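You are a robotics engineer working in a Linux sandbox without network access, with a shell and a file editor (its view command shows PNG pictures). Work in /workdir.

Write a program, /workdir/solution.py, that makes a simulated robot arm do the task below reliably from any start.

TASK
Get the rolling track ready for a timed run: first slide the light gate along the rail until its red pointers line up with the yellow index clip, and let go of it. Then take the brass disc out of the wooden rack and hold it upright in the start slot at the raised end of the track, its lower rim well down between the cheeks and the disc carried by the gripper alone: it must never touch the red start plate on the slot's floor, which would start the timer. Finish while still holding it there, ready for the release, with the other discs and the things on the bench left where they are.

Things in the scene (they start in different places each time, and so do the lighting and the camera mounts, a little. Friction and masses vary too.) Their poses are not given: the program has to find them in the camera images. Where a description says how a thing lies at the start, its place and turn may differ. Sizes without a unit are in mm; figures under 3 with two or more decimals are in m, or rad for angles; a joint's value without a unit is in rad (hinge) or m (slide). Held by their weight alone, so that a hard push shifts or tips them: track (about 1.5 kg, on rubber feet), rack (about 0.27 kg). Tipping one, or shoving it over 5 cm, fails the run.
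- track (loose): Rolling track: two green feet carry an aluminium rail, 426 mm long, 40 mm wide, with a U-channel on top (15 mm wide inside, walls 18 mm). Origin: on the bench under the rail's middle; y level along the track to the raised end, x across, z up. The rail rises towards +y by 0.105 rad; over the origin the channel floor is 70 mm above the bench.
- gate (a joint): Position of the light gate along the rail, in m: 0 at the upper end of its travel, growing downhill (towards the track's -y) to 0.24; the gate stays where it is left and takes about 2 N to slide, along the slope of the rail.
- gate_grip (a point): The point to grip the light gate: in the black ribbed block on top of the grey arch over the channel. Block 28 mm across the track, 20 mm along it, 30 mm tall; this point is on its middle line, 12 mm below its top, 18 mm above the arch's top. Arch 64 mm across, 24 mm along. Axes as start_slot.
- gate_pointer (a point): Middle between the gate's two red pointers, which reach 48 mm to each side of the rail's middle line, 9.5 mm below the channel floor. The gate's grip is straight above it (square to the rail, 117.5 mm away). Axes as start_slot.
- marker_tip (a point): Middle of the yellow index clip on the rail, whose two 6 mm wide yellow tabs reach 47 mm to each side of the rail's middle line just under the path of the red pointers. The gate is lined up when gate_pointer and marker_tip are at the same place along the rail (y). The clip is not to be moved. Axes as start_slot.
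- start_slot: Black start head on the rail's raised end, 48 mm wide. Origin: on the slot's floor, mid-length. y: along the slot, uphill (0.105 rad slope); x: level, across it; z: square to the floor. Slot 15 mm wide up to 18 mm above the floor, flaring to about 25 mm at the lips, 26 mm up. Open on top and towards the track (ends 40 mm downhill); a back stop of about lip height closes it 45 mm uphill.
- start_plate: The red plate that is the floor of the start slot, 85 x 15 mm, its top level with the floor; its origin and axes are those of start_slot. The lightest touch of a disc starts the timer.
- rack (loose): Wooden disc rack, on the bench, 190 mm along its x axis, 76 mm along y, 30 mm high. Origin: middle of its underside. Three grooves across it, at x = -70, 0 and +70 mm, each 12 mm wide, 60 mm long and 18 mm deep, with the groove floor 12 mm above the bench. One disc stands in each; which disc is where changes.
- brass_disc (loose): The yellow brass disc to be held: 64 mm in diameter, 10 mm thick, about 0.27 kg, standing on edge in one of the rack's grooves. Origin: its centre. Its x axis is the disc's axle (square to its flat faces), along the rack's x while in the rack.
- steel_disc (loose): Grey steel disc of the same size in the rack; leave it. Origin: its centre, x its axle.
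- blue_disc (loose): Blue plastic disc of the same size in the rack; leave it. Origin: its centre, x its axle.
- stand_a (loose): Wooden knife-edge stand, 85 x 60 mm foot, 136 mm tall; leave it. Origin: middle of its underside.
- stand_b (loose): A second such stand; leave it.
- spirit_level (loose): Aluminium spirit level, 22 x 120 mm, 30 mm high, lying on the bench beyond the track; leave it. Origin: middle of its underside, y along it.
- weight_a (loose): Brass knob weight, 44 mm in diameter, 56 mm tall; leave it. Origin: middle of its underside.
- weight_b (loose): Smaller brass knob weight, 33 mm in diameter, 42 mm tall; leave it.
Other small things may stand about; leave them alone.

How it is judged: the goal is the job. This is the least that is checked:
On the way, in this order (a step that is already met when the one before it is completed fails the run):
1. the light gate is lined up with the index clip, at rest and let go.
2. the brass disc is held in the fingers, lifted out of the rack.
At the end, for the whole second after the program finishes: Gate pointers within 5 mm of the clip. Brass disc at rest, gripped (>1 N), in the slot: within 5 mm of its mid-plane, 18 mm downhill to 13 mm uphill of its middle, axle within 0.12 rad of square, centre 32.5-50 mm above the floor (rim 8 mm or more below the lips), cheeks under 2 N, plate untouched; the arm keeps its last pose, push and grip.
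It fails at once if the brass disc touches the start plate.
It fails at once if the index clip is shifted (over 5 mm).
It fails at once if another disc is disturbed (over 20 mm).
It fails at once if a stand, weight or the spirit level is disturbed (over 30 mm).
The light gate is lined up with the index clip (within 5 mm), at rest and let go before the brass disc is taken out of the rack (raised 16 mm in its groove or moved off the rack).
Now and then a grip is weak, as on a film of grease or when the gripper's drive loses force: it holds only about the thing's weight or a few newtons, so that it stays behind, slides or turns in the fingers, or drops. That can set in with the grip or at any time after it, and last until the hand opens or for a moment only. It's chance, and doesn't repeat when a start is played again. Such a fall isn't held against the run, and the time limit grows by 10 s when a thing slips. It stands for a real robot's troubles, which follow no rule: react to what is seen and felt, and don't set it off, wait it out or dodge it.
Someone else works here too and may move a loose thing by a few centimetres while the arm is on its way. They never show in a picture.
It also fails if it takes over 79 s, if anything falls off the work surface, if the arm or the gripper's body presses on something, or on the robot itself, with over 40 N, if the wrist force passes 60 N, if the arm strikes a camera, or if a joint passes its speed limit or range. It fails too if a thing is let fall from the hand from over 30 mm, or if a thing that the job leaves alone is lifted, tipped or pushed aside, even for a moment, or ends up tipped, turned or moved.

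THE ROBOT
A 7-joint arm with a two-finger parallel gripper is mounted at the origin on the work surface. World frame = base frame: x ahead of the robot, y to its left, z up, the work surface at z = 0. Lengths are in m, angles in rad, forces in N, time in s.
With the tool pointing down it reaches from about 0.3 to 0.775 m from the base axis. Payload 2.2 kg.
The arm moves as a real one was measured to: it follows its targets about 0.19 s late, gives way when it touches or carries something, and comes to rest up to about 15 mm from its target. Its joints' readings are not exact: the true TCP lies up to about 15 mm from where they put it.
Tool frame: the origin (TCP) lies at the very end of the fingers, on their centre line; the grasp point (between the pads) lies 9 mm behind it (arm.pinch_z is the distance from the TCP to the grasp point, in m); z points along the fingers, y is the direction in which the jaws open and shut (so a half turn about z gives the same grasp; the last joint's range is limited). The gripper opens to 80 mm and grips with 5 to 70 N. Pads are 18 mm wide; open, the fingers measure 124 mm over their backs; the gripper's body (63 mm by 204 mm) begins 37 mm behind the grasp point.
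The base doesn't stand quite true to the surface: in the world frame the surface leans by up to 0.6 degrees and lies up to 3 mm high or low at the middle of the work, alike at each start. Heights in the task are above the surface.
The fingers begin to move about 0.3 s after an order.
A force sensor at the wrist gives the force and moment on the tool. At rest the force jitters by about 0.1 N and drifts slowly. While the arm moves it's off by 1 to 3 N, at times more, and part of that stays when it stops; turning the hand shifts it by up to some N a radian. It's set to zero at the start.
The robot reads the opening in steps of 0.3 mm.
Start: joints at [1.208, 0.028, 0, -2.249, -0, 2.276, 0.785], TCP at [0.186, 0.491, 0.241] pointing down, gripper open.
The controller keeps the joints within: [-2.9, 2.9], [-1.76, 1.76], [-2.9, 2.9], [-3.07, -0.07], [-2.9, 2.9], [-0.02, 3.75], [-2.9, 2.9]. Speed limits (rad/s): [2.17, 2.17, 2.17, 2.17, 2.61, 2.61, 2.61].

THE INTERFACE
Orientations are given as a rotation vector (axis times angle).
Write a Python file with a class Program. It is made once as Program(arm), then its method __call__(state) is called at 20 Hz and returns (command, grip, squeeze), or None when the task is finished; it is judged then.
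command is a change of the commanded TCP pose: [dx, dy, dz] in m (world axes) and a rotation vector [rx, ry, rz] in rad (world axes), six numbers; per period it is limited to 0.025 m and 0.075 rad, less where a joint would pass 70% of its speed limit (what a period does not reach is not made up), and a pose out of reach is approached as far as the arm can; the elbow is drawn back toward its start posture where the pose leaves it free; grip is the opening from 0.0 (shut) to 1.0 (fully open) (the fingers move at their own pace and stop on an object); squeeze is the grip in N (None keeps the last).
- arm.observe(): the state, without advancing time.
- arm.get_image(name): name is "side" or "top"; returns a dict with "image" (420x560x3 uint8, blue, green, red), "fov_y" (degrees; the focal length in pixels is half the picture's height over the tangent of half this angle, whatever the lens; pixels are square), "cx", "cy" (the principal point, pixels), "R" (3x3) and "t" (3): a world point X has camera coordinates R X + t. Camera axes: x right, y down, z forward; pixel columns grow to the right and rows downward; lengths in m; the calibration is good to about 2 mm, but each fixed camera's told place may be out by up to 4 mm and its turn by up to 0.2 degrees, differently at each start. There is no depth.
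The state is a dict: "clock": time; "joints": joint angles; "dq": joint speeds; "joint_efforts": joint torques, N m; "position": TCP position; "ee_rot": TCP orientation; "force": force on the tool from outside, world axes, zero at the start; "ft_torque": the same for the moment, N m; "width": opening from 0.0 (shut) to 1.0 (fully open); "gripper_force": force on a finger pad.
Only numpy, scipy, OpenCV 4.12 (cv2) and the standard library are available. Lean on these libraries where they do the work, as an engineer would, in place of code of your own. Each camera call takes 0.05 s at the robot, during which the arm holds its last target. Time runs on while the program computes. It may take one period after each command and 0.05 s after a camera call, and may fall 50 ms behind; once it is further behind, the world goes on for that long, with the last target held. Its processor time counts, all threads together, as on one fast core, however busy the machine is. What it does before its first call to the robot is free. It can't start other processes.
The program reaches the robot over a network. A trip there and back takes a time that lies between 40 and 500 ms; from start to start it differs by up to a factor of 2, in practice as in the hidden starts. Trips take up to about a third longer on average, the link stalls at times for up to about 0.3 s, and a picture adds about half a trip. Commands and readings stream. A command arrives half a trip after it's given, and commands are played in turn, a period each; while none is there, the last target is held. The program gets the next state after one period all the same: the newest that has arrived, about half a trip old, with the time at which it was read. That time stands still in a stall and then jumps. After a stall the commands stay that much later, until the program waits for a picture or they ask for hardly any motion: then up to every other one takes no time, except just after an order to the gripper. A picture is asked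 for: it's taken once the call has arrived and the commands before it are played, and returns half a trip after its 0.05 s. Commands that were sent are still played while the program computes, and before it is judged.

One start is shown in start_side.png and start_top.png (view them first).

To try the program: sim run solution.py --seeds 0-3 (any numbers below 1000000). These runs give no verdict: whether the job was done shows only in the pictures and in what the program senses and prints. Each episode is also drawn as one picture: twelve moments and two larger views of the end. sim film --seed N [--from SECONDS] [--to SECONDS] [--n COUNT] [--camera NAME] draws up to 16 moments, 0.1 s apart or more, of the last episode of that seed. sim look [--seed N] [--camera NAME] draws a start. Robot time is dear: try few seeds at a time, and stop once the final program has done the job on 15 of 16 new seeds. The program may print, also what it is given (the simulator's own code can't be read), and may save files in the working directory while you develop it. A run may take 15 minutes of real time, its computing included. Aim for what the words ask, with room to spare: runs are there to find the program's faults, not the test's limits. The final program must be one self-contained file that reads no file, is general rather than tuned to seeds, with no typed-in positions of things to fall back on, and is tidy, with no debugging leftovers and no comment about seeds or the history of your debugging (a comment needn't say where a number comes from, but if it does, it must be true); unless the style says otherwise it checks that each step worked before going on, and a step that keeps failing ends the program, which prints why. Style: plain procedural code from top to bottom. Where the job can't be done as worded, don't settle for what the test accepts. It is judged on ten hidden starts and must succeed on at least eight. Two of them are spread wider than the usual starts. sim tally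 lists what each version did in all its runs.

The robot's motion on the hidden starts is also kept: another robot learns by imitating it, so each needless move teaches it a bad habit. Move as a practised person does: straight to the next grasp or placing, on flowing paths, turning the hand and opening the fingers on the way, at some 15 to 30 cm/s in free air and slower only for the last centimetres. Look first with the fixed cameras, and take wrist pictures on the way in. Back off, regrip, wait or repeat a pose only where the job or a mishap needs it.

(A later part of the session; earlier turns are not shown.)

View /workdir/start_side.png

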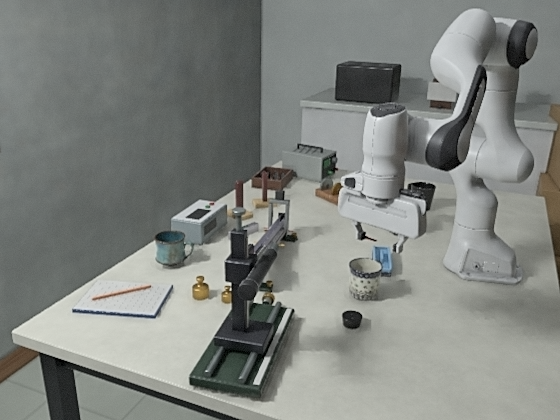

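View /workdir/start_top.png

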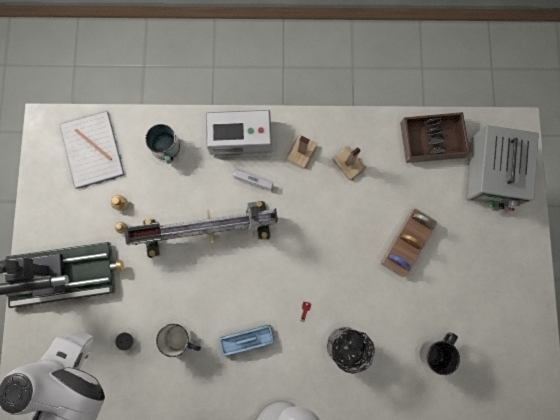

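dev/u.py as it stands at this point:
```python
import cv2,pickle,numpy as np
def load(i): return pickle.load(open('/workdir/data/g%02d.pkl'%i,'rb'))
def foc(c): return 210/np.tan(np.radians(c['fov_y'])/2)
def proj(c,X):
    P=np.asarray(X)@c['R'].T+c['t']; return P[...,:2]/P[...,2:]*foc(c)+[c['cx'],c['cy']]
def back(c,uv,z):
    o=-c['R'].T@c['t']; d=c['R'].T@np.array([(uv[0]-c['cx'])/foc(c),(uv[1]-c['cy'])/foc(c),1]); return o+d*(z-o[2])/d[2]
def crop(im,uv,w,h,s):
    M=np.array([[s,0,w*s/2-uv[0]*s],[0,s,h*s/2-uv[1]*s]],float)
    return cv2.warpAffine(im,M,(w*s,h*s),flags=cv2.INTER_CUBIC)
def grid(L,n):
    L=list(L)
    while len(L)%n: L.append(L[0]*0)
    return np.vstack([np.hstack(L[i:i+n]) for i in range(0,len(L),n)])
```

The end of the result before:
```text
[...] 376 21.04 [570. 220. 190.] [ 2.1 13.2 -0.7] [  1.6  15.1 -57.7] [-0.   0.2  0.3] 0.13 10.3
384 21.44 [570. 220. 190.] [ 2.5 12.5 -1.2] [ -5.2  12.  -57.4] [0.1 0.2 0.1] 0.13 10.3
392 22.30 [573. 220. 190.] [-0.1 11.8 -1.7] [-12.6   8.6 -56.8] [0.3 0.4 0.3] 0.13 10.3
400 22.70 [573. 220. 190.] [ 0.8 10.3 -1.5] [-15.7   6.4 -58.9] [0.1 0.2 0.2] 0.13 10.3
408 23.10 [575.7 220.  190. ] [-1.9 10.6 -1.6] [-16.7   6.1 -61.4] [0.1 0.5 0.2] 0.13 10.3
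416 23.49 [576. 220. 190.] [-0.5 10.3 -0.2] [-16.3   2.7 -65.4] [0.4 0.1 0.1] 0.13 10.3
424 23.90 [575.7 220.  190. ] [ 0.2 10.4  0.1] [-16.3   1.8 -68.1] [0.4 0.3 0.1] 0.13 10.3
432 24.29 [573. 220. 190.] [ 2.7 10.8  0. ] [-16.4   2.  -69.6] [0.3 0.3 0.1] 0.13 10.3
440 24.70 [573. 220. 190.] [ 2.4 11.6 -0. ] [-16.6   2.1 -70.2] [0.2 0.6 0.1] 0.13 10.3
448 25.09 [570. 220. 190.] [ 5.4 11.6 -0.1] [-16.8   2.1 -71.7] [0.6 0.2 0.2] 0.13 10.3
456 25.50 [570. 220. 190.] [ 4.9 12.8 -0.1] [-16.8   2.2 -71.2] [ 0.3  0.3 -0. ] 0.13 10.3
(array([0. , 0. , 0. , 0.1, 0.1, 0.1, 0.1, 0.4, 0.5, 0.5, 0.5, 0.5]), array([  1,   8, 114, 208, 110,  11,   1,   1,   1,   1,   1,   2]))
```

```bash
cd /workdir; cat >> dev/u.py <<'E'
from scipy.spatial.transform import Rotation as Rot
from scipy.optimize import least_squares
np.set_printoptions(precision=2,suppress=True,linewidth=200)
def lp(p,i): return pickle.load(open('/workdir/data/%s%02d.pkl'%(p,i),'rb'))
def fk(q):
    T=np.eye(4)
    for a,d,al,t in zip([0,0,0,.0825,-.0825,0,.088],[.333,0,.316,0,.384,0,.107+.1122],np.pi/2*np.array([0,-1,1,1,-1,1,1]),q-np.r_[np.zeros(6),np.pi/4]):
        ca,sa,c,s=np.cos(al),np.sin(al),np.cos(t),np.sin(t)
        T=T@np.array([[c,-s,0,a],[s*ca,c*ca,-sa,-d*sa],[s*sa,c*sa,ca,d*ca],[0,0,0,1]])
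    return T
def samp(im,uv):
    uv=np.asarray(uv,np.float32); sh=uv.shape[:-1]; uv=uv.reshape(-1,sh[-1],2)
    return cv2.remap(im,uv,None,cv2.INTER_LINEAR,borderMode=cv2.BORDER_REPLICATE).reshape(sh+im.shape[2:])
E
cat > dev/cap.py <<'E'
from u import *
def cap(c,T,L=.30,r=.034):
    g=c['image'].astype(np.float32).mean(2)
    a=np.linspace(0,2*np.pi,64,endpoint=False)
    ring=lambda r:proj(c,np.c_[r*np.cos(a),r*np.sin(a),a*0-L]@T[:3,:3].T+T[:3,3])
    d=np.stack(np.meshgrid(np.arange(-14,15),np.arange(-14,15)),-1).reshape(-1,1,2)
    s=np.clip(samp(g,ring(r+.004)+d)-samp(g,ring(r-.004)+d),-20,40).mean(1); d=d[s.argmax(),0].astype(float)
    rs=np.linspace(r-.007,r+.007,29); P=np.stack([ring(x) for x in rs],1)+d
    G=np.diff(samp(g,P),axis=1); G=cv2.GaussianBlur(G,(7,1),0); k=G.argmax(1); w=G.max(1)>3
    E=(P[np.arange(64),k]+P[np.arange(64),k+1])/2
    c0=ring(0)[0]; n=ring(r)-c0; n/=np.linalg.norm(n,axis=1)[:,None]
    f=least_squares(lambda p:((ring(p[2]*1e-3)+p[:2]-E)*n).sum(1)[w],[*d,r*1e3],loss='cauchy',f_scale=.4)
    return f.x,c0+f.x[:2],np.median(abs(f.fun))
if __name__=='__main__':
  for i in range(3):
    for p in lp('p',i)['pics']:
        T=fk(p['st']['joints']); x,uv,e=cap(p['top'],T); X=T[:3,3]-.3*T[:3,2]
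        print(i,(T[:3,3]-p['st']['position'])*1e3,(Rot.from_matrix(T[:3,:3]).inv()*Rot.from_rotvec(p['st']['ee_rot'])).magnitude().round(4),X,x,round(e,2),(back(p['top'],uv,X[2])-X)*1e3)
  for i in range(16):
        p=load(i);T=fk(p['st']['joints']); x,uv,e=cap(p['top'],T); X=T[:3,3]-.3*T[:3,2]
        print(i,x,round(e,2),(back(p['top'],uv,X[2])-X)*1e3)
E
python3 dev/cap.py; python3 -c "
import sys;sys.path.insert(0,'dev')
from u import *
cv2.imwrite('/tmp/a.png',grid([cv2.resize(lp('p',i)['pics'][k]['side']['image'][:300,140:500],None,fx=2,fy=2,interpolation=cv2.INTER_CUBIC) for i in (0,1) for k in (1,4,5)],3))"
```

View /tmp/a.png

```text
Traceback (most recent call last):
  File "/workdir/dev/cap.py", line 18, in <module>
    print(i,(T[:3,3]-p['st']['position'])*1e3,(Rot.from_matrix(T[:3,:3]).inv()*Rot.from_rotvec(p['st']['ee_rot'])).magnitude().round(4),X,x,round(e,2),(back(p['top'],uv,X[2])-X)*1e3)
                                              ^^^^^^^^^^^^^^^^^^^^^^^^^^^^^^^^^^^^^^^^^^^^^^^^^^^^^^^^^^^^^^^^^^^^^^^^^^^^^^^^^^^^^^
AttributeError: 'float' object has no attribute 'round'
```

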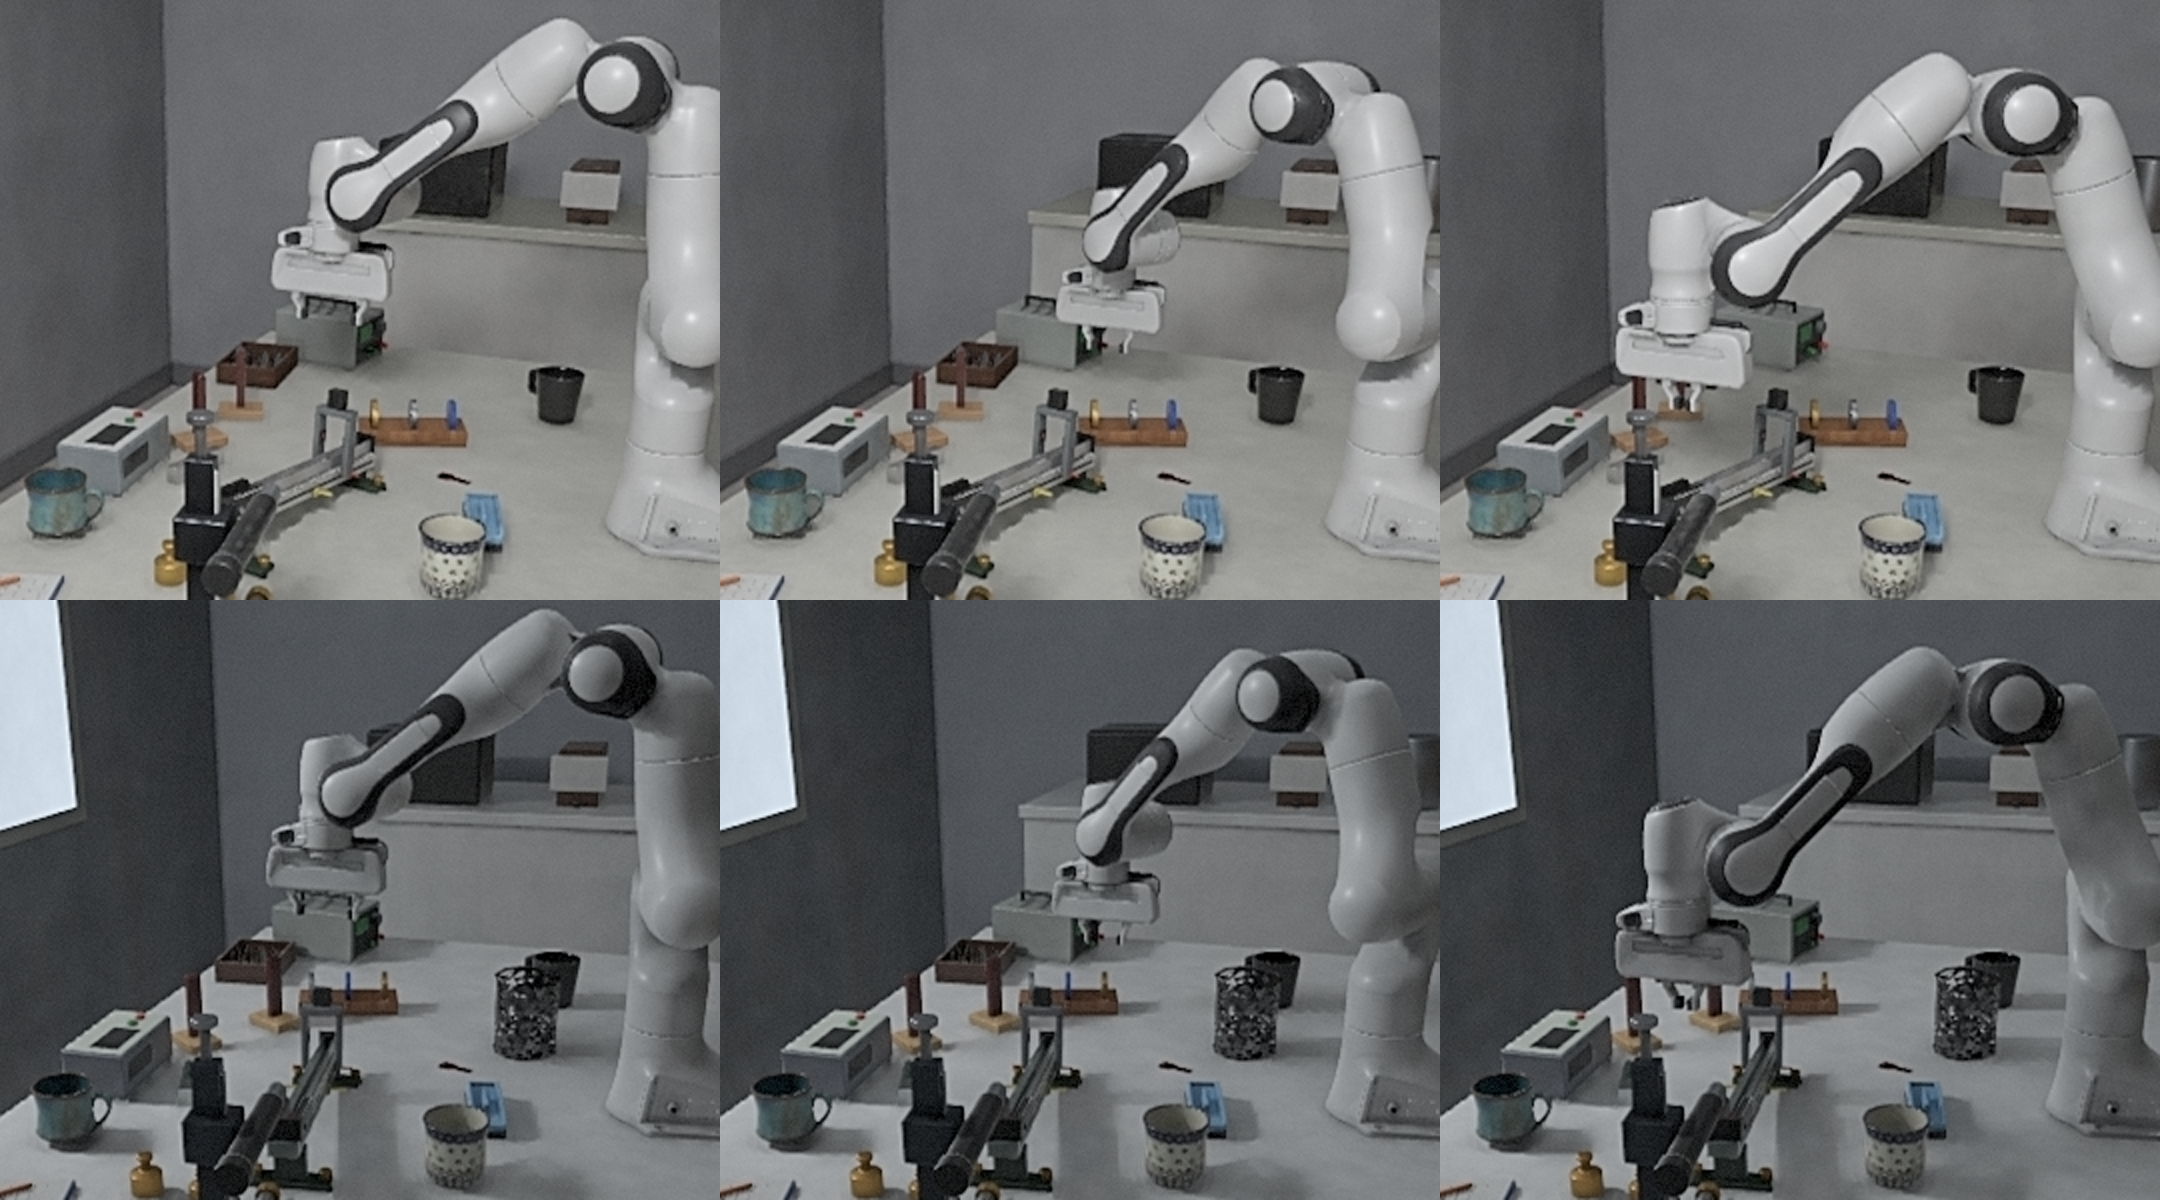

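```bash
cd /workdir; sed -i 's/,(Rot.from_matrix(T\[:3,:3\]).inv()\*Rot.from_rotvec(p\[.st.\]\[.ee_rot.\])).magnitude().round(4)/,round((Rot.from_matrix(T[:3,:3]).inv()*Rot.from_rotvec(p["st"]["ee_rot"])).magnitude(),4)/' dev/cap.py; python3 dev/cap.py
```

```text
0 [ 0. -0. -0.] 0.0 [0.19 0.49 0.54] [ 0.97 -3.59 33.52] 0.59 [ 5.98 -1.23  0.  ]
0 [ 0. -0.  0.] 0.0 [ 0.54 -0.08  0.55] [-2.14 -0.57 32.7 ] 0.3 [1.09 3.94 0.  ]
0 [-0. -0.  0.] 0.0 [ 0.55 -0.08  0.55] [-2.07 -0.49 32.59] 0.34 [0.94 3.81 0.  ]
0 [-0. -0. -0.] 0.0 [0.55 0.05 0.55] [-0.96 -0.42 32.73] 0.24 [0.81 1.77 0.  ]
0 [-0. -0. -0.] 0.0 [ 0.51 -0.28  0.45] [-3.19 -0.47 32.48] 0.42 [ 0.99  6.47 -0.  ]
0 [ 0. -0. -0.] 0.0 [0.58 0.24 0.49] [ 0.79 -0.46 32.42] 0.34 [ 0.92 -1.53  0.  ]
1 [ 0. -0.  0.] 0.0 [0.19 0.49 0.54] [ 0.29  0.6  32.31] 0.63 [-1.03 -0.58  0.  ]
1 [ 0. -0.  0.] 0.0 [ 0.54 -0.08  0.55] [-4.91  3.01 32.42] 0.36 [-5.63  9.55  0.  ]
1 [ 0. -0.  0.] 0.0 [ 0.55 -0.08  0.55] [-4.75  2.87 32.59] 0.27 [-5.39  9.24  0.  ]
1 [ 0. -0. -0.] 0.0 [0.55 0.05 0.55] [-3.57  2.96 32.57] 0.18 [-5.61  6.9   0.  ]
1 [-0. -0. -0.] 0.0 [ 0.51 -0.28  0.45] [-6.05  2.34 32.06] 0.36 [-4.69 12.98  0.  ]
1 [ 0. -0. -0.] 0.0 [0.58 0.24 0.49] [-1.43  2.99 32.3 ] 0.38 [-6.12  2.83  0.  ]
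2 [ 0. -0. -0.] 0.0 [0.19 0.49 0.54] [ 3.09 -3.86 31.81] 0.53 [ 6.62 -4.79  0.  ]
2 [ 0. -0.  0.] 0.0 [ 0.54 -0.08  0.55] [-1.88 -1.34 33.15] 0.33 [2.53 3.59 0.  ]
2 [ 0. -0. -0.] 0.0 [ 0.55 -0.08  0.55] [-1.87 -1.25 32.99] 0.27 [2.36 3.57 0.  ]
2 [ 0. -0. -0.] 0.0 [0.55 0.05 0.55] [-0.93 -1.08 32.86] 0.22 [2.05 1.8  0.  ]
2 [-0. -0.  0.] 0.0 [ 0.51 -0.28  0.45] [-2.92 -1.34 32.25] 0.4 [2.73 6.1  0.  ]
2 [ 0. -0.  0.] 0.0 [0.58 0.24 0.49] [ 0.69 -0.95 32.83] 0.39 [ 1.99 -1.29  0.  ]
0 [ 0.94 -3.62 33.58] 0.55 [ 6.02 -1.18  0.  ]
1 [ 0.34  0.57 32.3 ] 0.63 [-1.   -0.67  0.  ]
2 [ 3.09 -3.86 31.81] 0.53 [ 6.62 -4.79  0.  ]
3 [ 4.21 -1.68 31.85] 0.58 [ 3.12 -7.39  0.  ]
4 [ 4.03 -0.94 31.81] 0.73 [ 1.72 -7.14  0.  ]
5 [ 3.34 -2.13 31.78] 0.58 [ 3.48 -5.61  0.  ]
6 [ 3.48  0.87 32.89] 0.46 [-1.42 -6.26  0.  ]
7 [ 4.99  0.47 31.87] 0.66 [-0.53 -8.91  0.  ]
8 [ 2.23 -1.88 33.78] 0.51 [ 3.25 -3.57  0.  ]
9 [ 2.63 -5.13 31.42] 0.54 [ 8.67 -4.24  0.  ]
10 [ 3.7  -2.21 32.11] 0.65 [ 4.02 -6.35  0.  ]
11 [ 3.32  1.55 32.43] 0.76 [-2.75 -6.24  0.  ]
12 [ 2.99 -2.49 31.95] 0.64 [ 4.22 -4.89  0.  ]
13 [ 2.4  -2.51 31.54] 0.59 [ 4.31 -4.09  0.  ]
14 [ 1.53  0.65 32.04] 0.73 [-1.07 -2.81  0.  ]
15 [ 2.27 -0.95 32.03] 0.64 [ 1.71 -3.96  0.  ]
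```

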